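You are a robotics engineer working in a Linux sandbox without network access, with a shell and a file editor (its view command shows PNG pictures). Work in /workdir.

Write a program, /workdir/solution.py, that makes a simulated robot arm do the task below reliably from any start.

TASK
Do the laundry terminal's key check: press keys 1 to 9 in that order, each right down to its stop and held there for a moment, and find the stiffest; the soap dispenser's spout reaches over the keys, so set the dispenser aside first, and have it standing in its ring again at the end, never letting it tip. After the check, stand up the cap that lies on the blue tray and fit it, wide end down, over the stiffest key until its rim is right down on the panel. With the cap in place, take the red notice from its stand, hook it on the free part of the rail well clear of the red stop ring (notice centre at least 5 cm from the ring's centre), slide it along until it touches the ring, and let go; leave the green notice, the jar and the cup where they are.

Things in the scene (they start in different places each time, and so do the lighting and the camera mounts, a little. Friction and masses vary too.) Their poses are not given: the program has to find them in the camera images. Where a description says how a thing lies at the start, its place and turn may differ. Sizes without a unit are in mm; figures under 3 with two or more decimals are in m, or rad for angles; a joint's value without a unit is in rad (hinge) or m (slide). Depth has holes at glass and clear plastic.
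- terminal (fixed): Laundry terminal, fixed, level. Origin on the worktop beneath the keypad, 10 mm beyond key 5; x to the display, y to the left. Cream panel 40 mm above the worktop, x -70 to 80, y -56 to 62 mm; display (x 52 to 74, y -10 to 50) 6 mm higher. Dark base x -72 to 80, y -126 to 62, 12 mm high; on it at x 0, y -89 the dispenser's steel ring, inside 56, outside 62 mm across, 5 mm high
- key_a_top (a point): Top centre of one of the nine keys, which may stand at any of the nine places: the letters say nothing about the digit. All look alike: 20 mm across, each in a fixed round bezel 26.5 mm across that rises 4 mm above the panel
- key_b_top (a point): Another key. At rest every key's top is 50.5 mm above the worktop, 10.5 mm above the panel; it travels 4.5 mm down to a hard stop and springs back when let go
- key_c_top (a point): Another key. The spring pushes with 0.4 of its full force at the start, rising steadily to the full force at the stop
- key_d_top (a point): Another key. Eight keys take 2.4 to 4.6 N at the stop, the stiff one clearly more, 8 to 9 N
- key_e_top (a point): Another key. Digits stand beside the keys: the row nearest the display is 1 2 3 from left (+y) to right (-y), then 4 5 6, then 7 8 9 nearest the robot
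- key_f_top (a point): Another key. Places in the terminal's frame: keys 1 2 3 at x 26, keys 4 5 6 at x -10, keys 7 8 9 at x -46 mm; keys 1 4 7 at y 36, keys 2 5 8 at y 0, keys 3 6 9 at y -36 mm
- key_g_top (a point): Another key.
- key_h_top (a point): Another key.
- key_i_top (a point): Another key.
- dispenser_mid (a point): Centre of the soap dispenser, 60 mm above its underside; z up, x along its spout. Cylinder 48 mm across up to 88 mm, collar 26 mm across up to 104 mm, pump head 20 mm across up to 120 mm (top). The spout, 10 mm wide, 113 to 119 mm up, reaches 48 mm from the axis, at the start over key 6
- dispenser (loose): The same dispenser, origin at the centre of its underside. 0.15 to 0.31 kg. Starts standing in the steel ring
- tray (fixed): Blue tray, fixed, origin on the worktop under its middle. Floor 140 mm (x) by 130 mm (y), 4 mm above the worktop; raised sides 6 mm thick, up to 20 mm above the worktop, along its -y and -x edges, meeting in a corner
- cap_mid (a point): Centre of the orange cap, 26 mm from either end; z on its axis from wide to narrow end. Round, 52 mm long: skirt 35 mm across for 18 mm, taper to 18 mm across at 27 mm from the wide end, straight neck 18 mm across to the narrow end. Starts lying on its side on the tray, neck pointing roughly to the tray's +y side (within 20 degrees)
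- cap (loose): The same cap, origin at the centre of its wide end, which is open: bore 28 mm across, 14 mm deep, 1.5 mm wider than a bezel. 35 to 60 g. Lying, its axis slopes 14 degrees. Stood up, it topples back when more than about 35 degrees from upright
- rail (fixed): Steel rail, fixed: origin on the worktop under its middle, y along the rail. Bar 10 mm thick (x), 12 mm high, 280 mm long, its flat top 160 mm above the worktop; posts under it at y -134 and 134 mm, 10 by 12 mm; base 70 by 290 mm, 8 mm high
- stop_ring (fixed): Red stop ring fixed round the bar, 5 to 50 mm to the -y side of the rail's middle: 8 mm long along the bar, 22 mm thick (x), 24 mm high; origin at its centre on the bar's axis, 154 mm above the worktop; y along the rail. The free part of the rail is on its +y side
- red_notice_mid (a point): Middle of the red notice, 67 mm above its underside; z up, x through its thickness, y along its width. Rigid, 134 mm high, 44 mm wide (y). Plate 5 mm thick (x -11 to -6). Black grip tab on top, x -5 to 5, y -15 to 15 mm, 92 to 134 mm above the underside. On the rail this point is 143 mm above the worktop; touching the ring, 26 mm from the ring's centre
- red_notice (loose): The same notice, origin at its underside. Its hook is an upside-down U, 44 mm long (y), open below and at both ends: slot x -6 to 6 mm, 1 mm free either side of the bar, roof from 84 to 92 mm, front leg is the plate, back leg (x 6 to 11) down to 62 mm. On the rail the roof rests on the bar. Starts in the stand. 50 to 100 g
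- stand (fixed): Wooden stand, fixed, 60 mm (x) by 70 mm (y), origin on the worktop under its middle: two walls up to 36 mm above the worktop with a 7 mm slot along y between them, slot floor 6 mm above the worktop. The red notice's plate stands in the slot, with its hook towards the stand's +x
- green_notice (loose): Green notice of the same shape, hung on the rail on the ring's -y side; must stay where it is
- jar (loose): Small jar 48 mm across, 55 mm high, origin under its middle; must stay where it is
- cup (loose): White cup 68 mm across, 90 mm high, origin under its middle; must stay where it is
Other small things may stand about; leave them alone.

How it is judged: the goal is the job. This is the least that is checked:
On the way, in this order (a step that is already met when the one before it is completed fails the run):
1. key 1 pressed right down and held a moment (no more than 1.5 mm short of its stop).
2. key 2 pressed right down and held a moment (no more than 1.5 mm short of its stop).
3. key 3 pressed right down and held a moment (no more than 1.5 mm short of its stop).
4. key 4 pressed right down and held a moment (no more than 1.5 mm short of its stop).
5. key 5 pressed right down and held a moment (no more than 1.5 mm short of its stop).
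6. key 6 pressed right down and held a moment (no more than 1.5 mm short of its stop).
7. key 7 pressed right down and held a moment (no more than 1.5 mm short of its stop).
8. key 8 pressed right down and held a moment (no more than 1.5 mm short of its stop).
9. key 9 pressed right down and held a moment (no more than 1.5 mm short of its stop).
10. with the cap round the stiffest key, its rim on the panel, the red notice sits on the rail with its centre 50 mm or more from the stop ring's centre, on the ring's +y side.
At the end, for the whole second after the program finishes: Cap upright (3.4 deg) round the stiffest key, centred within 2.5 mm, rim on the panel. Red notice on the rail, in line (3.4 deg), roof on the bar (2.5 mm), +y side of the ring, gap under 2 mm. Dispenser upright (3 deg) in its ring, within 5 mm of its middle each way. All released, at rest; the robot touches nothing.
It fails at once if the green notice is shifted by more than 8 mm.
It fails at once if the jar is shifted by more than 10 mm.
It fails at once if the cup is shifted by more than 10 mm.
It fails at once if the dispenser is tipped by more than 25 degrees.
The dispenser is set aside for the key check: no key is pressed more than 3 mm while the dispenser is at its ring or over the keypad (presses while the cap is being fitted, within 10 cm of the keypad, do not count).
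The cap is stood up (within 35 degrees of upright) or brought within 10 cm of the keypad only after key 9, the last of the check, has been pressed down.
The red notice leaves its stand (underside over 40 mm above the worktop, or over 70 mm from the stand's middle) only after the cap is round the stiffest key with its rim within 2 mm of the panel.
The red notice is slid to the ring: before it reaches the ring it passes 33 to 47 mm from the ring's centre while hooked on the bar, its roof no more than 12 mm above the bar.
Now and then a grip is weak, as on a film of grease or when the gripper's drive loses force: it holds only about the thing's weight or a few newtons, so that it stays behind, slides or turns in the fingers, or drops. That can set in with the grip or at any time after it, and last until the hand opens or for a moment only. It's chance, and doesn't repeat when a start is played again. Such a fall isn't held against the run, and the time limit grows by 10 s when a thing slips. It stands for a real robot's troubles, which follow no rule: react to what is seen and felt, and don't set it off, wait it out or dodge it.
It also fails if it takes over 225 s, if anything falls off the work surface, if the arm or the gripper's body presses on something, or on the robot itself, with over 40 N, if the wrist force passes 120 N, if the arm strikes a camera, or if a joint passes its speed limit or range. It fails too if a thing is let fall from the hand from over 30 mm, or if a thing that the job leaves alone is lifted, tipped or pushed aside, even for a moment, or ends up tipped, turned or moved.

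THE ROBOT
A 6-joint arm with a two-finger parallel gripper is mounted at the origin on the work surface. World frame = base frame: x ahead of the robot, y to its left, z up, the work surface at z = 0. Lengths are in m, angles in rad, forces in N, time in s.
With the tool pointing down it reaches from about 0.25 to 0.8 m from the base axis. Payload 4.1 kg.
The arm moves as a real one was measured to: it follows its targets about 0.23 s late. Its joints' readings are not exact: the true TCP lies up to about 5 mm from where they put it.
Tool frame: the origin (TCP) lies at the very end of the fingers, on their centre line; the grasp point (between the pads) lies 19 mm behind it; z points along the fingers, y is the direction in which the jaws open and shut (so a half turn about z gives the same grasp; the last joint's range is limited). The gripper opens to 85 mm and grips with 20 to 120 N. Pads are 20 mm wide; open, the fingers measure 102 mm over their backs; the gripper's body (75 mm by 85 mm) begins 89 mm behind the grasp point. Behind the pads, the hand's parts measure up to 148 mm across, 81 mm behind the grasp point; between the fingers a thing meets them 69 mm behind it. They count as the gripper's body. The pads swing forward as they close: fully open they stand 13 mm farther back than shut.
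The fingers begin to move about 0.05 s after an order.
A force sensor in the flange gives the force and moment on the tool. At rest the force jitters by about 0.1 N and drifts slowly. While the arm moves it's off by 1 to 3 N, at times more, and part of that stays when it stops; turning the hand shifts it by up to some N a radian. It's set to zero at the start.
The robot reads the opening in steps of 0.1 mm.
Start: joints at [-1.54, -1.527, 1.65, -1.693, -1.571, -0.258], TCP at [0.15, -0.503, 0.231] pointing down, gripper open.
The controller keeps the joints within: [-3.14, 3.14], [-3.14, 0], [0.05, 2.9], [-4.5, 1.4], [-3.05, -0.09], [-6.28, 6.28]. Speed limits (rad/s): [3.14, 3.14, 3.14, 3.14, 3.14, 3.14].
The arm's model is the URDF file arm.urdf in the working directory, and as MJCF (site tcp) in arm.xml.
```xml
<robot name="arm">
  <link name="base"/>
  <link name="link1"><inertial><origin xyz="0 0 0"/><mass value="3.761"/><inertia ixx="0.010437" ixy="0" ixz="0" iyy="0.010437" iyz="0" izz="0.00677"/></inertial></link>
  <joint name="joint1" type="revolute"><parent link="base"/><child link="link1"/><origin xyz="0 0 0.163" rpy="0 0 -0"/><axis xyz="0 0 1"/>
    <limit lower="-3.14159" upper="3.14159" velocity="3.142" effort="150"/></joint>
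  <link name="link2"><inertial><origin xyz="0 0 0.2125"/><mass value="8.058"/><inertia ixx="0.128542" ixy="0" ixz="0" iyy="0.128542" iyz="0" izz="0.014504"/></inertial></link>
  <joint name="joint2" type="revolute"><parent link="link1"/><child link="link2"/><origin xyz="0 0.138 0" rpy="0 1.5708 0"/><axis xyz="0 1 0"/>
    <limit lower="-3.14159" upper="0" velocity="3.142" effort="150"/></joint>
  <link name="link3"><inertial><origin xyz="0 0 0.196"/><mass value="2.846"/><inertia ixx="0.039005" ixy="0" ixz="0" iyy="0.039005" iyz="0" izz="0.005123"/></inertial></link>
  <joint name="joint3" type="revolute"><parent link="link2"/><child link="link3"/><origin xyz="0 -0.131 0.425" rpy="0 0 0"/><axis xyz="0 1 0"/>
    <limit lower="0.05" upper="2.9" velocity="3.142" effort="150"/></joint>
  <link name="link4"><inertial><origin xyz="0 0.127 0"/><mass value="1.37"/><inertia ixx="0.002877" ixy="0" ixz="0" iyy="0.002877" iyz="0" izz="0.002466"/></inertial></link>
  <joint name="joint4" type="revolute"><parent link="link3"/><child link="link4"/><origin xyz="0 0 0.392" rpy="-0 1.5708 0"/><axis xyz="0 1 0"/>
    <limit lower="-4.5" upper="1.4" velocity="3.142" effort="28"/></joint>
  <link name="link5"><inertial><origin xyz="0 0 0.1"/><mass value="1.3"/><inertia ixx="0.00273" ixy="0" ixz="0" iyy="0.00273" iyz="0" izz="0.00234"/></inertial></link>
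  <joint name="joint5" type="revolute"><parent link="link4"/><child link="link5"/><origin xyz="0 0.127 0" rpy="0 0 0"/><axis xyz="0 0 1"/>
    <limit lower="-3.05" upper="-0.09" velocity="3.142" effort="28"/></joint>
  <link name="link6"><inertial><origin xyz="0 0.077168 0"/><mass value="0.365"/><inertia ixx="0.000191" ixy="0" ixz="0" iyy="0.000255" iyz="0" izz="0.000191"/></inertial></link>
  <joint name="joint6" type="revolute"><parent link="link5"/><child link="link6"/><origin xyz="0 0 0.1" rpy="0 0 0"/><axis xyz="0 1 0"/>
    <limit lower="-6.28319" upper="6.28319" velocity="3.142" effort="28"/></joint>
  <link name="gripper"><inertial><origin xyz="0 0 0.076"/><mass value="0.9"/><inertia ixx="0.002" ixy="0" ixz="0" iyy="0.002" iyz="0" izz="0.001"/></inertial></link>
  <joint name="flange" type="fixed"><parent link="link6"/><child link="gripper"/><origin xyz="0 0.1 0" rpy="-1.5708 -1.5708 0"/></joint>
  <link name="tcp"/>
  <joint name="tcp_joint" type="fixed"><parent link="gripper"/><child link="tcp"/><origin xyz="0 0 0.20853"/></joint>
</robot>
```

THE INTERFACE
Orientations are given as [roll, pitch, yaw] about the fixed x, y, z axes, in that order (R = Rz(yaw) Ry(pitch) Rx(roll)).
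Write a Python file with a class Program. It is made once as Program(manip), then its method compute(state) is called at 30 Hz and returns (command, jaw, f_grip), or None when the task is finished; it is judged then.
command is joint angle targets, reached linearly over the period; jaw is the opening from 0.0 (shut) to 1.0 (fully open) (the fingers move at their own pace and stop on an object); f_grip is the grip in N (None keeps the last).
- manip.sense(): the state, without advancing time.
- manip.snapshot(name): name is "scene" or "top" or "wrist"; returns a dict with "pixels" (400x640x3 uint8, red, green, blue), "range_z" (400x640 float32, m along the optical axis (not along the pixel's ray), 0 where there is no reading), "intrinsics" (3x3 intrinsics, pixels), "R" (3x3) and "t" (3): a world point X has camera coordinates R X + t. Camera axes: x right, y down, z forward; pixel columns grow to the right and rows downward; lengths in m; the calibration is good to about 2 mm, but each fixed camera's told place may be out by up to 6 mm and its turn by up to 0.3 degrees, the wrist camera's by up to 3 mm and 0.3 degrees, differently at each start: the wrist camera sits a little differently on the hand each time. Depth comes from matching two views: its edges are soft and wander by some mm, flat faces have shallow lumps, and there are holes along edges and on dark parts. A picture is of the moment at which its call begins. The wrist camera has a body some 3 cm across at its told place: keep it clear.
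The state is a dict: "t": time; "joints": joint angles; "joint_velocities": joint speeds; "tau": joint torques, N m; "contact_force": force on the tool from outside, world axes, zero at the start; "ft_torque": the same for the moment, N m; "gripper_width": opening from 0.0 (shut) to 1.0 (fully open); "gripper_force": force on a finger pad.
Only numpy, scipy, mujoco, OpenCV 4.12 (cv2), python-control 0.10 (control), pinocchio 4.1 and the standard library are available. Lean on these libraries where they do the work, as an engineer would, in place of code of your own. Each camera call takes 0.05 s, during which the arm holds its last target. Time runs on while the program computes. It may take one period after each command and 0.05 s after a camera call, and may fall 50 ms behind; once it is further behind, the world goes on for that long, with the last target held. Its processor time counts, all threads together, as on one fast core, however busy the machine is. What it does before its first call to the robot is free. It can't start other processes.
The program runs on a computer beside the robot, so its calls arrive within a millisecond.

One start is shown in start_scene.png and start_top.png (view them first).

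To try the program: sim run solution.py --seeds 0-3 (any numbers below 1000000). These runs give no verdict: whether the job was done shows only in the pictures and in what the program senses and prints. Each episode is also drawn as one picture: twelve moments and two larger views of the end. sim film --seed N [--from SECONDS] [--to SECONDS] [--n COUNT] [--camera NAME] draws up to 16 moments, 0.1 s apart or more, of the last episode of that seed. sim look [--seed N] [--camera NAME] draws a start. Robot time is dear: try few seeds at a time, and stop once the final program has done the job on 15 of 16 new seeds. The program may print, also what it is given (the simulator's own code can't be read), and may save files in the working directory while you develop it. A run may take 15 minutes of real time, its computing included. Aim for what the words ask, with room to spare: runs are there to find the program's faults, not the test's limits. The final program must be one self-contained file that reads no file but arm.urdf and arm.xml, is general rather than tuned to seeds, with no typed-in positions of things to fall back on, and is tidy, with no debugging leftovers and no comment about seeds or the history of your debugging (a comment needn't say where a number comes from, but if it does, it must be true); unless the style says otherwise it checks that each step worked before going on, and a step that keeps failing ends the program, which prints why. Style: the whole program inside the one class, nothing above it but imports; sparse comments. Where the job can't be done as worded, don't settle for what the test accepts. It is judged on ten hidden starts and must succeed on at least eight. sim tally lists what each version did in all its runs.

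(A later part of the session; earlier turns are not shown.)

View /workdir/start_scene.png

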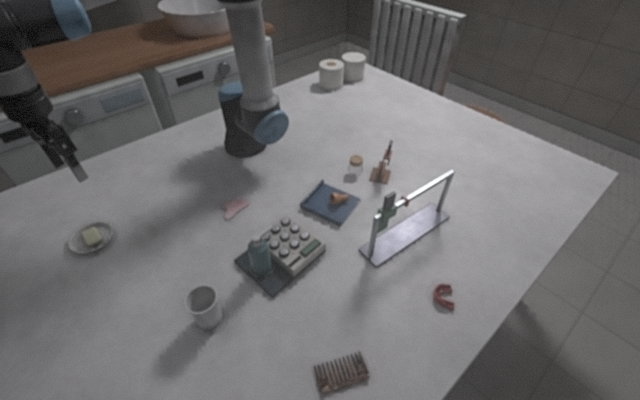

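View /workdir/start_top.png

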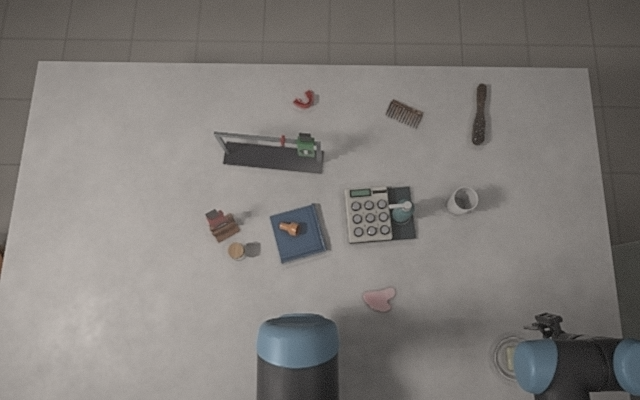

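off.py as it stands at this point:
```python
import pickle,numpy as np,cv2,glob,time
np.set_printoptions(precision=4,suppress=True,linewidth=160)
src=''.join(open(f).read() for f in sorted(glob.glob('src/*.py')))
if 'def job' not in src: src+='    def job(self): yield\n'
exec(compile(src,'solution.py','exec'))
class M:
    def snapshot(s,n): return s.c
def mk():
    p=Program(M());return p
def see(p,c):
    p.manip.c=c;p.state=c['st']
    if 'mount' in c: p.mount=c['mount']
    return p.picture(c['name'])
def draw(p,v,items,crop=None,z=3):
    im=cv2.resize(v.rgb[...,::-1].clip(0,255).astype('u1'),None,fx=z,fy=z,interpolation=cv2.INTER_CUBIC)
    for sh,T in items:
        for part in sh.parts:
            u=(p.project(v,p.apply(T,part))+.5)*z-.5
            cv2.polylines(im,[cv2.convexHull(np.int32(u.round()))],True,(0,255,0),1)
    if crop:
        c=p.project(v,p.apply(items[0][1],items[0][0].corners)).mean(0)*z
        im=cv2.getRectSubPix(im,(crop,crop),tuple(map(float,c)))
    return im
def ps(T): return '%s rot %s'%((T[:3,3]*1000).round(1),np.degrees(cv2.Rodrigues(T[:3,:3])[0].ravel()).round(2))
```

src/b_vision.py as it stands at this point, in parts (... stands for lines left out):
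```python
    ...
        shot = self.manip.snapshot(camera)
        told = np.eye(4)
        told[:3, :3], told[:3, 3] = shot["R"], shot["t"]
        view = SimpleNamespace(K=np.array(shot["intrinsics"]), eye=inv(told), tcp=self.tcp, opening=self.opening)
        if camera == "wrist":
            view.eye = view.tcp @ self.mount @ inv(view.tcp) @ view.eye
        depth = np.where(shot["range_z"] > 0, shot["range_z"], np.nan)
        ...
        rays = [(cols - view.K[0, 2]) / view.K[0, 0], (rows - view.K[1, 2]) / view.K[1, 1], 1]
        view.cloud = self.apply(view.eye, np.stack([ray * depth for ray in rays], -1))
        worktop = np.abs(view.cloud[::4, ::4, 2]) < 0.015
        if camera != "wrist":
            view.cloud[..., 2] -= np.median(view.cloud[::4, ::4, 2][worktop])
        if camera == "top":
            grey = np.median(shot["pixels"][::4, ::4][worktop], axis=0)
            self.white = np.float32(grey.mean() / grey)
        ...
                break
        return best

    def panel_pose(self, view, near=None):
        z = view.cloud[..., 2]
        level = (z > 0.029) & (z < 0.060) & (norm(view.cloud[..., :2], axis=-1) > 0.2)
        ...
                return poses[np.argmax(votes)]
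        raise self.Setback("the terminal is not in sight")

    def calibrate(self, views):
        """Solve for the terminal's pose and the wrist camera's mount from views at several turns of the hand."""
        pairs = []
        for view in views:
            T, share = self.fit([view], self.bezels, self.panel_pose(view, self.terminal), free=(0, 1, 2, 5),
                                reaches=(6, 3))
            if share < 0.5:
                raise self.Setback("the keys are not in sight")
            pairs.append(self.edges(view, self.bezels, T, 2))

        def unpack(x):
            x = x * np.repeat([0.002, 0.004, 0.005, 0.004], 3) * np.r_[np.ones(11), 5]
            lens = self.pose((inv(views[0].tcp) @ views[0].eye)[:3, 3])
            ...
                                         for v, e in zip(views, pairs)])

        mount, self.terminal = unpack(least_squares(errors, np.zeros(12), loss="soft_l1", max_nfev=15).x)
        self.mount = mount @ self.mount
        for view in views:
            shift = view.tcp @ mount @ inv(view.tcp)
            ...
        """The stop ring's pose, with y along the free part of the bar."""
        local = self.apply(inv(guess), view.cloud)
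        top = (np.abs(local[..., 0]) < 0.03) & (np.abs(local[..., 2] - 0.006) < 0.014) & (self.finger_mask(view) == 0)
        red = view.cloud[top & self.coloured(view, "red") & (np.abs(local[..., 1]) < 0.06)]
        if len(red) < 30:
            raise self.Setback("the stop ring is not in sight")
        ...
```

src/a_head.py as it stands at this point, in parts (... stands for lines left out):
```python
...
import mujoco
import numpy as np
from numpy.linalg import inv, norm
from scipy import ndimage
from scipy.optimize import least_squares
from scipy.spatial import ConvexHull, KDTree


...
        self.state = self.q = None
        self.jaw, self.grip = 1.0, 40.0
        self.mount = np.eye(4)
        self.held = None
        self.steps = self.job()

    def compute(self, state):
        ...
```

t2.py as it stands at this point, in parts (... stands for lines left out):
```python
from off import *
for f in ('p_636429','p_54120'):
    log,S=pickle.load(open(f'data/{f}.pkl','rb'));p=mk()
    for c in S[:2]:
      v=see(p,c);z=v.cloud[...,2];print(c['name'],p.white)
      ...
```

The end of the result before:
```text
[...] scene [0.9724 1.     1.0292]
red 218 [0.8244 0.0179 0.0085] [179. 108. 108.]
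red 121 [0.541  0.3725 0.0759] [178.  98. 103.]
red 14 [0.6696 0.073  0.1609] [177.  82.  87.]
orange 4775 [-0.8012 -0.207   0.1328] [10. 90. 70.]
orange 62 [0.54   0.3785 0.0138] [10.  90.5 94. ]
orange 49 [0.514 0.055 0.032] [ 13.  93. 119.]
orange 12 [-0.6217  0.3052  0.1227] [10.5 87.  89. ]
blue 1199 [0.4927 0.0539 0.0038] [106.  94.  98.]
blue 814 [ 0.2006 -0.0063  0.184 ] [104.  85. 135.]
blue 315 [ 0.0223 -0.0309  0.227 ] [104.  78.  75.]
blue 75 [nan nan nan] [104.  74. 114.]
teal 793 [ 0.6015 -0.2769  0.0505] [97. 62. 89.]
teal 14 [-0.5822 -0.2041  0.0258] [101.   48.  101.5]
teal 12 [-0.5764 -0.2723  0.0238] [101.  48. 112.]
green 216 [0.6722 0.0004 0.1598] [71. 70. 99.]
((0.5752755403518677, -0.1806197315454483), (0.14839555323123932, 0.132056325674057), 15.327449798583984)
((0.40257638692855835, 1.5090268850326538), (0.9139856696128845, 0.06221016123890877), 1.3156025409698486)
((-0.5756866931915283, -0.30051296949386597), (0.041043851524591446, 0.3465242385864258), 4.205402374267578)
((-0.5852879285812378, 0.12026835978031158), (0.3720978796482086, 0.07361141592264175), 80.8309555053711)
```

```bash
cd /workdir; python - <<'E'
import re
s=open('src/b_vision.py').read()
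a=s.index('    def panel_pose');b=s.index('    def calibrate')
s=s[:a]+'''    def panel_pose(self, view):
        local = self.apply(inv(self.terminal), view.cloud)
        level = (np.abs(local[..., 2] - 0.045) < 0.013) & (np.abs(local[..., :2]).max(-1) < 0.11) & (view.hsv[..., 1] < 45)
        solid = cv2.morphologyEx(level.astype(np.uint8), cv2.MORPH_CLOSE, np.ones((3, 3), np.uint8))
        solid[cv2.dilate(self.coloured(view, "teal").astype(np.uint8), np.ones((7, 7), np.uint8)) > 0] = 0
        solid = cv2.morphologyEx(solid, cv2.MORPH_OPEN, cv2.getStructuringElement(cv2.MORPH_ELLIPSE, (9, 9)))
        for blob in self.blobs((solid > 0) & level, 3000)[:1]:
            centre, _, angle = cv2.minAreaRect(np.float32(view.cloud[blob][:, :2]))
            poses = [self.upright([*centre, 0], np.radians(angle + turn)) @ self.pose((-0.005, -0.003, 0))
                     for turn in (0, 90, 180, 270)]
            guess = min(poses, key=lambda T: norm(T - self.terminal))
            for x, y in product((0, 0.008, -0.008), repeat=2):
                T, share = self.fit([view], self.bezels, guess @ self.pose((x, y, 0)), free=(0, 1, 2, 5), reaches=(6, 2))
                if share > 0.75:
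                    return T
        raise self.Setback("the keys are not in sight")

'''+s[b:]
a=s.index('            T, share = self.fit([view], self.bezels, self.panel_pose(view, self.terminal)');b=s.index('        def unpack')
s=s[:a]+'''            self.terminal = self.panel_pose(view)
            pairs.append(self.edges(view, self.bezels, self.terminal, 2))
        lens = self.pose((inv(views[0].tcp) @ views[0].eye)[:3, 3])
        spread = np.r_[np.repeat([0.002, 0.003, 0.005], 3), 0.004, 0.004, 0.02]

        def unpack(x):
            x = x[:12] * spread
            return lens @ self.pose(x[:3], x[3:6]) @ inv(lens), self.terminal @ self.pose(x[6:9], x[9:])

        def errors(x):
            mount, terminal = unpack(x)
            blur = x[12]
            return np.concatenate([x] + [self.edge_errors(v, v.tcp @ inv(mount) @ inv(v.tcp) @ terminal, e) - blur
                                         for v, e in zip(views, pairs)])

        mount, self.terminal = unpack(least_squares(errors, np.zeros(13), loss="soft_l1", max_nfev=15).x)
'''+s[s.index('        self.mount = mount @ self.mount'):]
s=s.replace("from views at several turns of the hand","from several heights and turns of the hand").replace('(np.abs(local[..., 1]) < 0.06)]','(np.abs(local[..., 1]) < 0.10)]')
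s=s.replace('''        view = SimpleNamespace(K=np.array(shot["intrinsics"]), eye=inv(told), tcp=self.tcp, opening=self.opening)
''','''        view = SimpleNamespace(K=np.array(shot["intrinsics"]), eye=inv(told), depth=shot["range_z"],
                               tcp=self.tcp, opening=self.opening)
''').replace('''        if camera != "wrist":
            view.cloud[..., 2] -= np.median(view.cloud[::4, ::4, 2][worktop])
''','''        view.floor = np.percentile(view.cloud[::4, ::4, 2][worktop], 40) if worktop.any() else 0.0
        if camera != "wrist":
            view.cloud[..., 2] -= view.floor
''')
s+='''    def survey(self):
        """Rough places of the terminal, tray, rail and notice, and a first obstacle map, from the fixed cameras."""
        views = top, _ = self.picture("top"), self.picture("scene")
        for view in views:
            robot = cv2.dilate((view.cloud[..., 2] > 0.235).astype(np.uint8), np.ones((17, 17), np.uint8)) > 0
            radius = norm(view.cloud[..., :2], axis=-1)
            view.bench = ~robot & (radius > 0.15) & (radius < 1) & (view.cloud[..., 0] > 0) & (view.cloud[..., 2] > -0.02)

        def between(view, low, high):
            return view.bench & (view.cloud[..., 2] > low) & (view.cloud[..., 2] < high)

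        def densest(name, colour, low, high, radius):
            points = np.vstack([v.cloud[between(v, low, high) & self.coloured(v, colour)] for v in views]) * [1, 1, 0]
            if len(points) < 10:
                raise self.Setback(f"the {name} is not in sight")
            groups = KDTree(points).query_ball_point(points[::len(points) // 100 + 1], radius)
            return np.median(points[max(groups, key=len)], axis=0)

        self.tray = densest("tray", "blue", -0.02, 0.03, 0.1)
        self.stand = densest("red notice", "red", 0.045, 0.12, 0.04)
        bottle = densest("dispenser", "teal", 0.05, 0.12, 0.04)
        green = densest("green notice", "green", 0.1, 0.2, 0.04)

        level = ndimage.binary_opening(ndimage.binary_closing(between(top, 0.029, 0.06)), iterations=4)
        middles = [top.cloud[blob & top.bench].mean(0) * [1, 1, 0] for blob in self.blobs(level, 1000)]
        middles = [middle for middle in middles if norm(middle - bottle) < 0.15]
        if not middles:
            raise self.Setback("the terminal is not in sight")
        self.terminal = self.upright(middles[0], self.heading(middles[0] - bottle) - np.pi / 2)

        high = np.vstack([view.cloud[between(view, 0.125, 0.18)] for view in views])

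        def length_covered(T):
            local = self.apply(inv(T), high)
            local = local[(np.abs(local[:, 0]) < 0.012) & (np.abs(local[:, 1] - 0.13) < 0.11)]
            return len(np.unique(local[:, 1] // 0.01)) + len(local) / 100

        rail = max((self.upright(green, yaw) for yaw in np.radians(np.arange(0, 360, 2))), key=length_covered)
        self.ring = rail @ self.pose((0, 0.07, 0.154))
        frame = self.apply(rail, np.mgrid[0:1, -0.05:0.245:0.01, 0.01:0.165:0.015].reshape(3, -1).T)
        self.obstacles = self.thinned(np.vstack([top.cloud[between(top, 0.018, 0.23)], frame]))

    @staticmethod
    def thinned(points):
        return points[np.unique(np.floor(points / 0.006) @ [1e6, 1e3, 1], return_index=True)[1]]

    def remember(self, view):
        """Replace the part of the obstacle map that this view sees."""
        kernel = np.ones((5, 5), np.uint8)
        nearest = cv2.erode(np.where(view.depth > 0, view.depth, np.float32(9)), kernel)
        hand = cv2.dilate(self.finger_mask(view), np.ones((15, 15), np.uint8)) > 0
        hand |= self.apply(inv(view.tcp), view.cloud)[..., 2] < -0.06
        pixels = self.project(view, self.obstacles).T[::-1]
        measured = ndimage.map_coordinates(np.where(hand | (nearest > 8), 0, nearest), pixels, order=0)
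        seen = (measured > 0) & (self.apply(inv(view.eye), self.obstacles)[:, 2] < measured + 0.01)
        solid = ~hand & (cv2.dilate(view.depth, kernel) - nearest < 0.025) & (view.cloud[..., 2] > view.floor + 0.0075)
        solid &= (view.cloud[..., 2] < 0.23) & (norm(view.cloud[..., :2], axis=-1) > 0.24)
        self.obstacles = self.thinned(np.vstack([view.cloud[::2, ::2][solid[::2, ::2]], self.obstacles[~seen]]))

    def forget(self, shape, T, margin=0.007):
        self.obstacles = self.obstacles[self.distance(shape, T, self.obstacles) > margin]

'''
open('src/b_vision.py','w').write(s)
E
cat > src/c_motion.py <<'E'
    # ---- Planning

    def line(self, q, T, spacing=0.02):
        """Joint waypoints that take the tool straight to T, or None if it is out of reach."""
        start = self.fk(q)
        shift, turn = T[:3, 3] - start[:3, 3], cv2.Rodrigues(start[:3, :3].T @ T[:3, :3])[0].ravel()
        path = [q]
        for s in np.linspace(0, 1, int(max(norm(shift), 0.15 * norm(turn)) / spacing) + 3)[1:]:
            q = self.ik(self.pose(s * shift) @ start @ self.pose(turn=s * turn), q)
            if q is None or np.abs(q - path[-1]).max() > 25 * spacing:
                return None
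            path.append(q)
        return np.array(path)

    def reach(self, T):
        yaw = self.heading(T[:3, 3]) - 0.25
        roll = (yaw - self.heading(T[:3, 1]) + np.pi / 2) % (2 * np.pi) - np.pi
        return self.ik(T, np.array([yaw, -1.4, 1.8, -2.0, -np.pi / 2, roll]))

    def room(self, path, opening, load=None):
        """Least clearance along a path, beyond each part's own margin, of the hand, wrist and load."""
        if path is None or path[0] is None:
            return -1.0
        half = opening / 2
        # Centre x, centre z, half sizes and margin of the fingers, knuckles, linkage, body and camera.
        hand = np.array([[0, -0.025, 0.010, half + 0.009, 0.025, 0.003],
                         [0, -0.055, 0.017, half + 0.030, 0.018, 0.008],
                         [0, -0.095, 0.020, 0.064 + half / 4, 0.030, 0.012],
                         [0, -0.160, 0.040, 0.043, 0.055, 0.015],
                         [0.07, -0.190, 0.035, 0.030, 0.020, 0.020]])
        centres = hand[:, :1] * [1, 0, 0] + hand[:, 1:2] * self.UP
        least = 0.05
        for q in path:
            T = self.fk(q)
            elbow, *wrist = self.data.xpos[3:8].copy()
            links = np.vstack([np.linspace(a, b, 6) for a, b in zip([(elbow + wrist[0]) / 2, *wrist], wrist)])
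            near = self.obstacles[np.abs(self.obstacles - self.apply(T, [0, 0, -0.05])).max(1) < 0.22]
            local = self.apply(inv(T), near).T
            for centre, size, margin in zip(centres, hand[:, 2:5], hand[:, 5]):
                gaps = (np.abs(local - centre[:, None]) - size[:, None]).max(0)
                least = min(least, gaps.min(initial=1) - margin)
            lowest = self.apply(T, centres)[:, 2] - hand[:, 2:5] @ np.abs(T[2, :3]) - hand[:, 5]
            least = min(least, lowest[1:].min(), links[:, 2].min() - 0.085,
                        norm(links[:10] - self.apply(T, [0.084, 0, -0.189]), axis=1).min() - 0.105)
            for point in links[links[:, 2] < 0.31][::2]:
                least = min(least, norm(self.obstacles[::2] - point, axis=1).min() - 0.08)
            if load is not None:
                local = self.apply(inv(T @ load.pose), near)
                gaps = np.maximum(load.shape.corners.min(0) - local, local - load.shape.corners.max(0)).max(1)
                least = min(least, gaps.min(initial=1) - load.margin)
            if least < 0:
                break
        return least

    def route(self, q, T, opening, load=None):
        """Up, across and down to T, crossing as low as the obstacles allow. Returns the legs, or None."""
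        start = self.fk(q)
        for height in np.arange(max(start[2, 3], T[2, 3]), 0.42, 0.02):
            up = self.line(q, self.raised(start, height - start[2, 3]))
            across = None if up is None else self.line(up[-1], self.raised(T, height - T[2, 3]))
            if across is None:
                return None
            if abs(across[-1, 5]) > 3.6 and min(-start[2, 2], -T[2, 2]) > 0.95:
                across[:, 5] -= np.linspace(0, 2 * np.pi, len(across)) * np.sign(across[-1, 5])
            if self.room(across, opening, load) > 0:
                down = self.line(across[-1], T)
                return None if down is None else [up, across, down]
        return None

    # ---- Motion

    def tick(self):
        yield
        if self.held and self.opening < self.held.width - 0.004:
            self.held = None
            raise self.Setback("it slipped out of the fingers")

    def wait(self, seconds):
        for _ in range(round(seconds / self.DT)):
            yield from self.tick()

    def settle(self):
        yield from self.wait(0.13)
        for _ in range(20):
            if np.abs(self.state["joints"] - self.q).max() < 4e-4:
                break
            yield from self.tick()

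    def follow(self, path, speed=None):
        if path is None:
            raise self.Setback("the pose is out of reach")
        length = norm(self.fk(path[-1])[:3, 3] - self.fk(path[0])[:3, 3])
        sweep = np.abs(np.diff(path, axis=0)).max() * (len(path) - 1)
        if sweep < 1e-4:
            return
        pace = 0.65 if self.held else 1.0
        duration = max(length / (speed or 0.32 * pace), sweep / (1.15 * pace), np.sqrt(3 * length / pace),
                       np.sqrt(0.6 * sweep), 0.15)
        curve = CubicSpline(np.linspace(0, 1, len(path)), path)
        for s in np.linspace(0, 1, int(duration / self.DT) + 2)[1:]:
            self.q = curve(s ** 3 * (10 - 15 * s + 6 * s * s))
            yield from self.tick()

    def move(self, T, speed=None):
        yield from self.follow(self.line(self.q, T), speed)

    def travel(self, T):
        legs = self.route(self.q, T, self.opening if self.held else 0.085, self.held)
        if legs is None:
            raise self.Setback("there is no clear way")
        for leg in legs:
            yield from self.follow(leg)

    def force(self, seconds=0.13):
        samples = []
        for _ in range(round(seconds / self.DT)):
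            yield from self.tick()
            samples.append(self.state["contact_force"])
        return np.mean(samples, axis=0)

    def tare(self):
        yield from self.settle()
        return (yield from self.force())

    def feel(self, direction, distance, speed, limit, zero=None):
        """Creep along `direction` until something pushes back with `limit` newtons. Returns whether it did."""
        if zero is None:
            zero = yield from self.tare()
        start = self.target
        for gone in np.arange(0, distance + 0.3 * speed, speed * self.DT)[1:]:
            q = self.ik(self.pose(min(gone, distance) * direction) @ start, self.q)
            if q is None:
                raise self.Setback("the pose is out of reach")
            self.q = q
            yield from self.tick()
            push = self.state["contact_force"] - zero
            if -push @ direction > limit or norm(push) > limit + 12:
                reached = (self.tcp[:3, 3] - start[:3, 3]) @ direction
                self.q = self.ik(self.pose(reached * direction) @ start, self.q)
                yield from self.wait(0.25)
                return True
        return False

    def look(self, point, height, yaw=None, aside=0.0):
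        """Picture `point` from above with the empty hand, and update the obstacle map."""
        if yaw is None:
            yaw = self.heading(self.target[:3, 1]) + np.pi / 2
        self.jaw = 1.0
        T = self.down([*point[:2], height], yaw) @ self.pose((-0.025, aside, 0))
        radius = norm(T[:2, 3])
        T[:2, 3] *= np.clip(radius, 0.28, 0.76) / radius
        yield from self.travel(T)
        return (yield from self.glance())

    def glance(self):
        yield from self.settle()
        view = self.picture()
        self.remember(view)
        return view

    # ---- Handling

    def fingers(self, opening):
        self.jaw = min(opening / 0.085, 1.0)
        history = []
        for _ in range(60):
            yield
            history.append(self.opening)
            if len(history) > 6 and np.ptp(history[-4:]) < 0.00015:
                break

    def pick(self, shape, T, grasp, width, opening, approach, margin=0.008):
        """Come in along the fingers and grip the thing at T."""
        yield from self.travel(grasp @ self.pose((0, 0, -approach)))
        if abs(self.opening - opening) > 0.002:
            yield from self.fingers(opening)
        self.forget(shape, T)
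        yield from self.move(grasp, 0.08)
        yield from self.settle()
        yield from self.fingers(width + 0.008)
        yield from self.fingers(0)
        self.exit = SimpleNamespace(opening=opening, distance=approach)
        if abs(self.opening - width) > 0.004:
            raise self.Setback("the grip missed")
        self.held = SimpleNamespace(shape=shape, pose=inv(grasp) @ T, width=self.opening, margin=margin)

    def inspect_grip(self):
        """Measure how the thing sits in the fingers. Returns the view and how far the thing has shifted."""
        yield from self.settle()
        view, held = self.picture(), self.held
        expected = view.tcp @ held.pose
        pivot = 3 + np.abs(held.pose[1, :3]).argmax()
        T, share = self.refit(view, held.shape, expected, free=(0, 1, 2))
        mask = self.coloured(view, held.shape.colour) & (self.finger_mask(view) == 0)
        mask &= ~(np.abs(self.apply(inv(view.tcp), view.cloud) - [0, 0, 0.02]) > [0.12, 0.03, 0.12]).any(-1)
        score = share * self.overlap(view, held.shape, T, mask)
        for slide, turn in product((0, 0.012, 0.025), (0, 0.3, -0.3, 0.7, -0.7)):
            start = view.tcp @ self.pose((0, 0, slide), (0, turn, 0)) @ held.pose
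            other, share = self.refit(view, held.shape, start, slack=0.015, free=(0, 1, 2, pivot))
            rival = share * self.overlap(view, held.shape, other, mask)
            if rival > score + 0.06:
                T, score = other, rival
            if score > 0.5:
                break
        if score < 0.25:
            raise self.Setback("it is not where it was gripped")
        held.pose = inv(view.tcp) @ T
        return view, norm(self.apply(T, held.shape.corners) - self.apply(expected, held.shape.corners), axis=1).max()

    def lift(self, height):
        yield from self.move(self.raised(self.target, height), 0.06)
        _, shift = yield from self.inspect_grip()
        if shift > 0.007:
            raise self.Setback("it slides in the fingers")

    def holding(self, T):
        """The tool pose that puts the held thing at T."""
        return T @ inv(self.held.pose)

    def set_down(self, floor):
        gap = self.apply(self.target @ self.held.pose, self.held.shape.corners)[:, 2].min() - floor
        if gap > 0.004:
            yield from self.move(self.raised(self.target, 0.003 - gap), 0.06)
        yield from self.feel(-self.UP, np.clip(gap, 0, 0.003) + 0.003, 0.006, 3.5)

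    def let_go(self):
        self.held = None
        yield from self.fingers(self.exit.opening)
        way_out, self.exit = self.target @ self.pose((0, 0, -self.exit.distance)), None
        yield from self.move(way_out)

    def recover(self):
        if self.held:
            corners = self.apply(self.target @ self.held.pose, self.held.shape.corners)
            bottom = corners[:, 2].min()
            below = self.obstacles[norm((self.obstacles - corners.mean(0))[:, :2], axis=1) < 0.035, 2].max(initial=0.005)
            try:
                drop = max(bottom - below - 0.005, 0)
                yield from self.move(self.raised(self.target, -drop), 0.08)
                yield from self.feel(-self.UP, max(min(bottom - drop, self.target[2, 3] - 0.012), 0.001), 0.012, 3.5)
            except self.Setback as trouble:
                self.say(f"while setting it down: {trouble}")
        if self.exit:
            yield from self.let_go()

    def attempt(self, name, step, tries=4):
        for _ in range(tries):
            try:
                return (yield from step())
            except self.Setback as trouble:
                self.say(f"{name}: {trouble}")
            yield from self.recover()
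        raise self.Failure(f"{name} failed {tries} times")

E
cat > src/d_job.py <<'E'
    # ---- The job

    def job(self):
        yield from self.attempt("finding the terminal", self.find_terminal, 3)
        yield from self.attempt("setting the dispenser aside", lambda: self.move_dispenser(self.parking, 0.015))
        self.springs = []
        yield from self.attempt("the key check", self.check_keys, 3)
        self.cap_place = self.tray
        yield from self.attempt("fitting the cap", self.fit_cap, 6)
        seat = self.terminal @ self.upright(self.SEAT, np.pi / 2)
        yield from self.attempt("putting the dispenser back", lambda: self.move_dispenser(seat, 0.004))
        yield from self.attempt("finding the rail", self.find_rail, 3)
        self.notice_place = self.stand
        yield from self.attempt("hanging the notice", self.hang_notice, 5)
        self.say("done")

    def find_terminal(self):
        if self.obstacles is None:
            self.survey()
        views = []
        for height, turn in ((0.27, -1.4), (0.155, -1.4), (0.155, 0.1), (0.155, np.pi / 2)):
            yaw = self.heading(self.terminal[:3, 0]) + turn
            views.append((yield from self.look(self.terminal[:3, 3], height, yaw)))
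            if len(views) == 1:
                self.terminal = self.panel_pose(views[0])
        self.calibrate(views)
        self.bottle = self.terminal @ self.upright(self.SEAT, np.pi / 2)
        self.parking = self.free_spot(views)

    # ---- Dispenser

    def free_spot(self, views):
        """Bare worktop near the ring with room for the dispenser and the hand."""
        bare, taken = [], []
        for view in views:
            cloud = view.cloud[::3, ::3]
            rise = cv2.medianBlur(np.float32(np.nan_to_num(cloud[..., 2] - view.floor)), 3)
            valid = (cloud[..., 2] < 0.1) & (cv2.dilate(self.finger_mask(view), np.ones((21, 21), np.uint8))[::3, ::3] == 0)
            flat = (np.abs(rise) < 0.004) & (view.hsv[::3, ::3, 1] < 40)
            bare.append(cloud[valid & flat][:, :2])
            taken.append(cloud[valid & ~flat][:, :2])
        bare, taken = KDTree(np.vstack(bare)), KDTree(np.vstack([*taken, self.obstacles[:, :2]]))
        options = []
        for x, y in product(np.arange(-0.2, 0.201, 0.02), np.arange(-0.28, -0.085, 0.015)):
            T = self.terminal @ self.upright((x, y, 0), np.pi / 2)
            space = taken.query(T[:2, 3], k=5)[0][-1]
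            foot = self.apply(T, self.box((-20, 0, 20), (-20, 0, 20), (0,)))[:, :2]
            if space > 0.04 and bare.query(foot)[0].max() < 0.008 and 0.3 < norm(T[:2, 3]) < 0.75:
                options.append((norm([x, y] - self.SEAT[:2]) - 2.5 * min(space, 0.06), T))
        for _, T in sorted(options, key=lambda option: option[0]):
            if self.room([self.reach(T @ self.down((0, 0, 0.05), 0))], 0.085) > 0.008:
                return T
        raise self.Setback("there is no free spot for the dispenser")

    def see_dispenser(self, view):
        offset = view.cloud - self.bottle[:3, 3]
        near = (norm(offset[..., :2], axis=-1) < 0.09) & (self.finger_mask(view) == 0)
        body = self.surface(view, near & self.coloured(view, "teal") & (view.cloud[..., 2] > 0.06))
        if len(body) < 100:
            raise self.Setback("the dispenser is not in sight")
        shoulder = np.percentile(body[:, 2], 90)
        centre = cv2.minEnclosingCircle(np.float32(body[body[:, 2] > shoulder - 0.008, :2]))[0]
        points = self.surface(view, near & (view.cloud[..., 2] > shoulder - 0.03) & (view.cloud[..., 2] < shoulder + 0.04))
        radius = norm(points[:, :2] - centre, axis=1)
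        spout = points[(points[:, 2] > shoulder + 0.022) & (radius > 0.025) & (radius < 0.055), :2]
        yaw = self.heading(spout.mean(0) - centre if len(spout) > 20 else self.bottle[:3, 0])
        self.bottle, share = self.fit([view], self.dispenser, self.upright([*centre, shoulder - 0.088], yaw),
                                      points[radius < 0.032], free=(0, 1, 2), reaches=(0, 8, 4, 2))
        if share < 0.3:
            raise self.Setback("the dispenser does not look upright")

    def move_dispenser(self, goal, tolerance):
        self.see_dispenser((yield from self.look(self.bottle[:3, 3], 0.155, self.heading(self.bottle[:3, 0]))))
        if norm((self.bottle - goal)[:3, 3]) > tolerance:
            self.grip = 60.0
            grasp = self.bottle @ self.down((0, 0, 0.05), 0)
            try:
                yield from self.pick(self.dispenser, self.bottle, grasp, 0.048, 0.085, 0.155 - grasp[2, 3], 0.002)
                over_ring = self.terminal[2, 3] + 0.026
                yield from self.lift(over_ring - self.bottle[2, 3])
                yield from self.travel(self.holding(self.raised(goal, over_ring - goal[2, 3])))
                yield from self.inspect_grip()
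                yield from self.move(self.holding(self.raised(goal, 0.008)), 0.05)
                yield from self.set_down(goal[2, 3])
                yield from self.let_go()
            finally:
                self.bottle = self.upright([*self.target[:2, 3], goal[2, 3]], self.heading(self.target[:3, 0]))
            self.see_dispenser((yield from self.glance()))
        if norm((self.bottle - goal)[:3, 3]) > tolerance:
            raise self.Setback("the dispenser is not in its place")

    # ---- Keys

    def check_keys(self):
        yaw = self.heading(self.terminal[:3, 1])
        self.grip = 60.0

        def above_stop(key, height):
            return self.down(self.apply(self.terminal, key + (0.006 + height) * self.UP), yaw)

        self.jaw = 0.0
        yield from self.travel(above_stop(self.KEYS[len(self.springs)], 0.025))
        yield from self.fingers(0)
        for key in self.KEYS[len(self.springs):]:
            yield from self.move(above_stop(key, 0.010))
            zero = yield from self.tare()
            if self.springs:
                yield from self.move(above_stop(key, 0.001), 0.025)
            found = yield from self.feel(-self.UP, 0.004 if self.springs else 0.016, 0.004, 12.0, zero)
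            bottom = self.tcp[2, 3] - above_stop(key, 0)[2, 3]
            if found:
                yield from self.wait(0.45)
                yield from self.move(above_stop(key, bottom + 0.0012))
                spring = (yield from self.tare())[2] - zero[2]
            yield from self.move(above_stop(key, bottom + 0.011))
            if not found:
                raise self.Setback(f"key {len(self.springs) + 1} did not reach its stop")
            if not self.springs:
                # The first stop tells how far off the camera's heights are.
                self.terminal = self.raised(self.terminal, bottom)
                self.mount = self.raised(self.mount, -bottom)
            self.springs.append(spring)
        yield from self.move(self.raised(self.target, 0.04))
        *_, second, stiffest = np.argsort(self.springs)
        self.say(f"key forces {np.round(self.springs, 1)} N, the stiffest is key {stiffest + 1}")
        if self.springs[stiffest] - self.springs[second] < 1.0:
            self.springs = []
            raise self.Setback("no key is clearly the stiffest")
        self.key = self.KEYS[stiffest]

    # ---- Cap

    def search(self, shape, attitudes, places, height):
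        """Look at each place in turn, last of all from higher up, until the thing is recognised from close by."""
        for place, z in [(places[0], height)] + [(place, 0.3) for place in places]:
            for _ in range(2):
                view = yield from self.look(place, z)
                T = self.spot(view, shape, attitudes, place)
                if T is None:
                    break
                middle = self.apply(T, shape.corners.mean(0))
                if z == height and norm((middle - place)[:2]) < 0.06:
                    return T, view
                place, z = middle, height
        raise self.Setback("it is nowhere to be seen")

    def spot(self, view, shape, attitudes, place):
        blobs = self.blobs(self.coloured(view, shape.colour) & (self.finger_mask(view) == 0), 300)
        blobs = [blob for blob in blobs if np.count_nonzero(view.depth[blob]) > 100]
        for blob in sorted(blobs, key=lambda b: norm((np.nanmedian(view.cloud[b], axis=0) - place)[:2]))[:3]:
            T, score = self.recognise(view, shape, blob, attitudes)
            if score > 0.4:
                return T
        return None

    def find_cap(self):
        attitudes = [self.upright((0, 0, 0), np.radians(yaw)) @ self.pose(turn=(0, np.radians(tilt), 0))
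                     for tilt, yaw in [(0, 0), (180, 0), *product([104], range(0, 360, 30))]]
        T, view = yield from self.search(self.cap, attitudes, [self.cap_place, self.tray, self.terminal[:3, 3]], 0.115)
        self.cap_place = self.apply(T, [0, 0, 0.026])
        self.forget(self.cap, T)
        return T

    def cap_seated(self, T):
        miss = self.apply(inv(self.terminal), T[:3, 3]) - self.key
        return norm(miss[:2]) < 0.003 and abs(miss[2]) < 0.0018 and self.tilt(T) < 5

    def fit_cap(self):
        try:
            for _ in range(5):
                cap = yield from self.find_cap()
                if self.cap_seated(cap):
                    self.obstacles = np.vstack([self.obstacles, self.apply(cap, self.cap.corners)])
                    return
                self.grip = 40.0
                yield from self.seat_cap(cap) if self.tilt(cap) < 35 else self.stand_cap(cap)
        except self.Setback:
            if self.exit:
                self.cap_place = self.target[:3, 3]
            raise
        raise self.Setback("the cap is not on its key")

    def stand_plan(self, cap):
        """A leaning grip on the neck from which the hand can swing the lying cap upright on the tray."""
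        best = None
        for angle, flip in product(np.radians([52, 42, 62]), (0, np.pi)):
            hold = self.pose((0, 0, 0.035), (0, -angle, 0)) @ self.down((0, 0, 0.001), flip)
            q = self.reach(cap @ hold)
            first = self.room([q], 0.04)
            if first <= 0 or self.room([self.reach(self.raised(cap @ hold, 0.045))], 0.085) <= 0:
                continue
            for turn in np.radians([0, 45, -45, 90, -90]):
                goal = self.upright(self.tray + 0.004 * self.UP, self.heading(cap[:3, 2]) + turn)
                swing = self.line(q, self.raised(goal @ hold, 0.03), 0.05)
                if swing is None:
                    continue
                space = min(first, self.room([self.ik(goal @ hold, swing[-1])], 0.06))
                merit = min(space, 0.012) - 0.002 * abs(turn) - 0.01 * abs(angle - 0.9) - 0.001 * abs(q[5] - self.q[5])
                if space > 0 and (best is None or merit > best.merit) and self.room(swing[2:], 0.02) > 0:
                    best = SimpleNamespace(merit=merit, grasp=cap @ hold, goal=goal)
                if space > 0.012:
                    break
        return best

    def turn_plan(self, cap):
        """A grip from above that lays the cap in the middle of the tray, pointing where the hand has room."""
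        lean = np.radians(min(self.tilt(cap), 125))
        holds = [self.pose((0, 0, 0.036), (0, -lean, 0)) @ self.down((0, 0, 0.007), flip) for flip in (0, np.pi)]
        holds.sort(key=lambda hold: -(cap @ hold)[:3, 0] @ self.target[:3, 0])
        for turn, hold in product(np.radians([0, 45, -45, 90, -90, 135, -135, 175]), holds):
            goal = (self.upright(self.tray, self.heading(cap[:3, 2]) + turn)
                    @ self.pose((-0.025, 0, 0.0253), (0, np.radians(104), 0)))
            if self.room([self.reach(cap @ hold)], 0.04) > -0.002 and self.room([self.reach(goal @ hold)], 0.04) > 0:
                after = self.stand_plan(goal)
                if after and after.merit > 0.003:
                    return SimpleNamespace(grasp=cap @ hold, goal=goal)
        raise self.Setback("there is no room to stand the cap up")

    def stand_cap(self, cap):
        cap = self.upright(cap[:3, 3], self.heading(cap[:3, 2])) @ self.pose(turn=(0, np.radians(self.tilt(cap)), 0))
        plan = self.stand_plan(cap) or self.turn_plan(cap)
        yield from self.pick(self.cap, cap, plan.grasp, 0.018, 0.04, 0.045)
        yield from self.lift(0.04)
        yield from self.travel(self.holding(self.raised(plan.goal, 0.025)))
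        yield from self.inspect_grip()
        final = self.holding(self.raised(plan.goal, 0.006))
        if self.room(self.line(self.q, final), 0.02) < -0.003:
            raise self.Setback("the cap has turned in the fingers")
        yield from self.move(final, 0.05)
        yield from self.set_down(self.tray[2] + 0.004)
        yield from self.let_go()
        self.cap_place = self.tray

    def seat_cap(self, cap):
        if self.tilt(cap) < 6:
            cap = self.pose(self.apply(cap, [0, 0, 0.026]) - 0.026 * self.UP)
        lean = np.cross(self.UP, cap[:3, 2])
        cap = self.pose(cap[:3, 3], lean / np.sinc(self.tilt(cap) / 180))
        hold = self.down((0, 0, 0.030), 0)
        place = self.apply(self.terminal, self.key)
        yaws = self.heading(self.target[:3, 0]) + np.radians([0, 30, -30, 60, -60, 90, -90, 135, -135])
        yaw = max(yaws, key=lambda a: min(0.002, self.room([self.reach(T @ self.upright((0, 0, 0), a) @ hold)
                                                            for T in (cap, self.pose(place))], 0.045)))
        cap = cap @ self.upright((0, 0, 0), yaw)
        yield from self.pick(self.cap, cap, cap @ hold, 0.018, 0.045, 0.045)
        yield from self.lift(0.02)
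        yield from self.travel(self.holding(self.upright(place + 0.022 * self.UP, yaw)))
        # Cap and keys are measured in the same picture, so the camera's errors cancel.
        view, _ = yield from self.inspect_grip()
        terminal, share = self.fit([view], self.bezels, self.terminal, free=(0, 1), reaches=(4, 2))
        if share > 0.5:
            self.terminal = terminal
        goal = self.upright(self.apply(self.terminal, self.key), yaw)
        self.cap_place = goal[:3, 3]
        yield from self.move(self.holding(self.raised(goal, 0.014)), 0.04)
        shifts = [(r * np.cos(a), r * np.sin(a)) for r in (0.001, 0.002) for a in np.radians([0, 180, 60, 240, 120, 300])]
        for shift in [(0, 0), *shifts]:
            yield from self.move(self.holding(goal @ self.pose((*shift, 0.006))), 0.03)
            yield from self.feel(-self.UP, 0.008, 0.005, 5.0)
            if (self.tcp @ self.held.pose)[2, 3] - goal[2, 3] < 0.002:
                break
            yield from self.move(self.raised(self.target, 0.002))
        yield from self.let_go()

    # ---- Notice

    def find_rail(self):
        for height in (0.27, 0.235):
            view = yield from self.look(self.apply(self.ring, [0, 0.04, 0]), height, self.heading(self.ring[:3, 1]))
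            self.ring = self.stop_pose(view, self.ring)

    def standing_notice(self, view):
        """The pose of the notice if it stands or hangs near its last known place, else None."""
        z = view.cloud[..., 2]
        off_ring = np.abs(self.apply(inv(self.ring), view.cloud) - [0, -0.1, 0]) > [0.03, 0.106, 0.1]
        clear = (self.finger_mask(view) == 0) & off_ring.any(-1)
        red = view.cloud[clear & self.coloured(view, "red") & (z > 0.07)
                         & (norm(view.cloud[..., :2] - self.notice_place[:2], axis=-1) < 0.08)]
        if len(red) < 100:
            return None
        near = clear & (norm(view.cloud[..., :2] - np.median(red[:, :2], axis=0), axis=-1) < 0.035)
        points = self.surface(view, near & (z > 0.04))
        top = np.percentile(points[:, 2], 98)
        tab = points[points[:, 2] > top - 0.008]
        return self.upright([*tab[:, :2].mean(0), top - 0.134], self.heading(self.main_axis(tab)) + np.pi / 2)

    def find_notice(self):
        on_rail = abs(self.apply(inv(self.ring), self.notice_place)[0]) < 0.03
        height = 0.235 if on_rail else 0.17
        above = yield from self.look(self.notice_place, height, self.heading(self.ring[:3, 1]))
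        guess = self.standing_notice(above)
        if guess is None:
            raise self.Setback("the notice is not in sight")
        if guess[:3, 1] @ above.tcp[:3, 0] < 0:
            guess = guess @ self.upright((0, 0, 0), np.pi)
        beside = yield from self.look(guess[:3, 3], height, self.heading(guess[:3, 1]), aside=-0.09)
        views = [above, beside]
        points = np.vstack([self.surface(v, (v.cloud[..., 2] > 0.04) & (self.finger_mask(v) == 0)
                                         & (norm(v.cloud[..., :2] - guess[:2, 3], axis=-1) < 0.035)) for v in views])
        points = points[self.distance(self.notice, guess, points) < 0.02]
        fits = [self.fit(views, self.notice, guess @ self.upright((0, 0, 0), turn), points, reaches=(0, 8, 4, 2))
                for turn in (0, np.pi)]
        T, share = max(fits, key=lambda f: f[1] * np.mean(np.abs(self.distance(self.notice, f[0], points)) < 0.002))
        if share < 0.4:
            raise self.Setback("the notice does not look right")
        return T

    def hung(self, along, lift=0.0, out=0.0):
        """The notice's pose on the rail, its centre `along` from the stop ring's."""
        return self.ring @ self.pose((out, along, lift - 0.078))

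    def hang_notice(self):
        notice = yield from self.find_notice()
        self.grip = 50.0
        side = np.sign(notice[:3, 1] @ self.target[:3, 0])
        grasp = notice @ self.down((0, 0, 0.102), side * np.pi / 2)
        try:
            yield from self.pick(self.notice, notice, grasp, 0.010, 0.04, 0.055, 0.012)
            yield from self.move(self.target @ self.pose((0, 0, -0.015)), 0.04)
            yield from self.lift(0)
            yield from self.move(self.target @ self.pose((0, 0, -0.03)), 0.06)
            yield from self.travel(self.holding(self.hung(0.075, 0.032, -0.035)))
            yield from self.inspect_grip()
            yield from self.hook()
            yield from self.slide()
            yield from self.let_go()
        finally:
            self.notice_place = self.target[:3, 3]
        view = yield from self.glance()

    def hook(self):
        for out in (0, 0.0012, -0.0012, 0.0024, -0.0024):
            yield from self.move(self.holding(self.hung(0.075, 0.026, out)), 0.04)
            zero = yield from self.tare()
            if not (yield from self.feel(-self.UP, 0.008, 0.007, 4.0, zero)):
                yield from self.move(self.holding(self.hung(0.075, 0.003, out)), 0.03)
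                yield from self.feel(-self.UP, 0.006, 0.005, 4.0)
                yield from self.wait(0.3)
                return
        raise self.Setback("the hook does not go over the bar")

    def slide(self):
        towards = -self.ring[:3, 1]
        yield from self.move(self.raised(self.target, 0.001))
        gap = (inv(self.ring) @ self.target @ self.held.pose)[1, 3] - 0.026
        yield from self.move(self.pose((gap - 0.004) * towards) @ self.target, 0.035)
        yield from self.feel(towards, 0.007, 0.004, 2.5)
        yield from self.move(self.raised(self.target, -0.0007))
E
python - <<'E'
s=open('/workdir/src/a_head.py').read()
s=s.replace("from scipy import ndimage\n","from scipy import ndimage\nfrom scipy.interpolate import CubicSpline\n").replace("self.held = None\n","self.held = self.exit = self.obstacles = None\n")
open('/workdir/src/a_head.py','w').write(s)
s=open('/workdir/src/c_motion.py').read()
s=s.replace("path is None or path[0] is None","path is None or any(q is None for q in path)")
open('/workdir/src/c_motion.py','w').write(s)
E
cat > devtail.py <<'E'

import pickle,traceback,sys
Base=Program
def ps(T): return '%s r%s'%((T[:3,3]*1000).round(1),np.degrees(cv2.Rodrigues(T[:3,:3])[0].ravel()).round(1))
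np.set_printoptions(suppress=True,precision=4,linewidth=160)
class Tap:
    def __init__(s,m,p): s.m=m;s.p=p
    def snapshot(s,n):
        c=s.m.snapshot(n);s.p.snaps.append(dict(c,name=n,st=s.p.state,mount=s.p.mount.copy(),held=s.p.held and s.p.held.pose.copy()));return c
    def sense(s): return s.m.sense()
class Program(Base):
    def __init__(s,m):
        s.snaps=[];s.log=[];Base.__init__(s,Tap(m,s))
    def compute(s,st):
        try: r=Base.compute(s,st)
        except Exception: print(traceback.format_exc());r=None
        g=s.steps;w=[]
        while g is not None and hasattr(g,'gi_code'): w.append(g.gi_code.co_name);g=g.gi_yieldfrom
        s.log.append(dict(st,T=s.tcp,Tc=s.target,w=w,held=bool(s.held)))
        if r is None or (st['t']>222 and len(s.log)%150==0):
            f='data/r_%d.pkl'%int(abs(s.snaps[0]['t'][0])*1e7);print(f,len(s.snaps),'snaps; compute',round(st['t']-len(s.log)/30,1))
            pickle.dump((s.log,s.snaps,{k:v for k,v in vars(s).items() if isinstance(v,np.ndarray)}),open(f,'wb'))
        return r
    def say(s,t): Base.say(s,'#%d %s'%(len(s.snaps)-1,t))
    def calibrate(s,v): Base.calibrate(s,v);s.say('mount '+ps(s.mount)+' term '+ps(s.terminal))
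    def see_dispenser(s,v): Base.see_dispenser(s,v);s.say('bottle '+ps(inv(s.terminal)@s.bottle))
    def recognise(s,*a):
        T,sc=Base.recognise(s,*a)
        if T is not None: s.say('recog %s tilt %.1f hd %.0f score %.2f'%((T[:3,3]*1000).round(1),s.tilt(T),np.degrees(s.heading(T[:3,2])),sc))
        return T,sc
    def inspect_grip(s):
        a=s.held.pose.copy();r=yield from Base.inspect_grip(s);s.say('grip d '+ps(inv(a)@s.held.pose)+' w %.1f f %.0f'%(s.opening*1000,s.state['gripper_force']));return r
    def feel(s,*a,**k):
        p=s.target;r=yield from Base.feel(s,*a,**k)
        if s.held: s.say('feel %s %.1f of %.1f'%(r,norm((s.tcp-p)[:3,3])*1000,a[1]*1000))
        return r
    def stop_pose(s,*a): T=Base.stop_pose(s,*a);s.say('ring '+ps(T));return T
    def cap_seated(s,T):
        m=s.apply(inv(s.terminal),T[:3,3])-s.key
        if norm(m)<.03: s.say('seat miss %s mountz %.1f'%((m*1000).round(1),s.mount[2,3]*1000))
        return Base.cap_seated(s,T)
E
cat > build.sh <<'E'
cat src/*.py > solution.py; cat solution.py devtail.py > dev.py
E
sh build.sh
cat > t3.py <<'E'
from off import *
for f in ('p_636429','p_54120'):
    log,S=pickle.load(open(f'data/{f}.pkl','rb'));p=mk();W=S[2:]
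    it=iter(S[:2]);p.state=S[0]['st'];p.q=p.state['joints'];p.manip.snapshot=lambda n:next(it);t=time.time();p.survey();del p.manip.snapshot
    print(time.time()-t,ps(p.terminal),p.tray,p.stand,ps(p.ring),len(p.obstacles))
    V=[see(p,W[i]) for i in (0,1,2,4)];t=time.time()
    for v in V: p.remember(v)
    print(time.time()-t,len(p.obstacles));t=time.time()
    p.calibrate(V);print(time.time()-t,'mount',ps(p.mount),'term',ps(p.terminal));t=time.time()
    print(ps(inv(p.terminal)@p.free_spot(V)),time.time()-t)
    p.bottle=p.terminal@p.upright(p.SEAT,np.pi/2);p.see_dispenser(V[2]);print(ps(inv(p.terminal)@p.bottle))
    v=see(p,W[7]);p.remember(v);p.q=p.state['joints']
    att=[np.eye(4)]+[p.upright((0,0,0),a)@p.pose(turn=(0,np.radians(104),0)) for a in np.arange(12)*np.pi/6]
    cap=p.spot(v,p.cap,att,p.tray);p.forget(p.cap,cap)
    cap = p.upright(cap[:3, 3], p.heading(cap[:3, 2])) @ p.pose(turn=(0, np.radians(p.tilt(cap)), 0))
    t=time.time();print(p.stand_plan(cap),time.time()-t);t=time.time();print(p.turn_plan(cap),time.time()-t)
E
OMP_NUM_THREADS=1 python t3.py
```

```text
0.4840121269226074 [ 483.6 -191.4    0. ] rot [ 0.    0.   -4.77] [ 0.5915 -0.0484  0.    ] [0.3969 0.2455 0.    ] [590.  194.8 154. ] rot [0. 0. 6.] 3350
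0.16159868240356445 4546
0.8743190765380859 mount [ 1.3 -2.   0.1] rot [-0.2  -0.05  0.01] term [ 482.1 -189.4    1.2] rot [  0.09   0.06 -12.76]
[ -60. -205.    0.] rot [ 0. -0. 90.] 0.16300678253173828
[ -1.4 -88.3  14.8] rot [-0.12  0.01 86.77]
None 0.18987107276916504
namespace(grasp=array([[ 0.9725, -0.2327,  0.    ,  0.6386],
       [-0.2327, -0.9725, -0.    , -0.0052],
       [-0.    ,  0.    , -1.    ,  0.023 ],
       [ 0.    ,  0.    ,  0.    ,  1.    ]]), goal=array([[-0.2062, -0.5231,  0.8269,  0.5702],
       [-0.1266,  0.8523,  0.5076, -0.0614],
       [-0.9703,  0.    , -0.2419,  0.0253],
       [ 0.    ,  0.    ,  0.    ,  1.    ]])) 0.6235654354095459
0.41396093368530273 [ 567.6 -175.8    0. ] rot [ 0.    0.   17.11] [0.4842 0.0613 0.    ] [0.5358 0.3753 0.    ] [668.   70.4 154. ] rot [0. 0. 2.] 3468
0.1761469841003418 4602
0.9449014663696289 mount [0.9 0.8 0.1] rot [-0.01  0.01 -0.01] term [ 568.5 -180.9    0.3] rot [ 0.01  0.09 10.76]
[-100. -175.    0.] rot [-0. -0. 90.] 0.1828618049621582
[ -1.3 -87.8  15.5] rot [-0.09 -0.05 94.64]
None 0.0418550968170166
Traceback (most recent call last):
  File "/workdir/t3.py", line 16, in <module>
    t=time.time();print(p.stand_plan(cap),time.time()-t);t=time.time();print(p.turn_plan(cap),time.time()-t)
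                                                                             ~~~~~~~~~~~^^^^^
  File "solution.py", line 898, in turn_plan
    raise self.Setback("there is no room to stand the cap up")
off.Program.Setback: there is no room to stand the cap up
```

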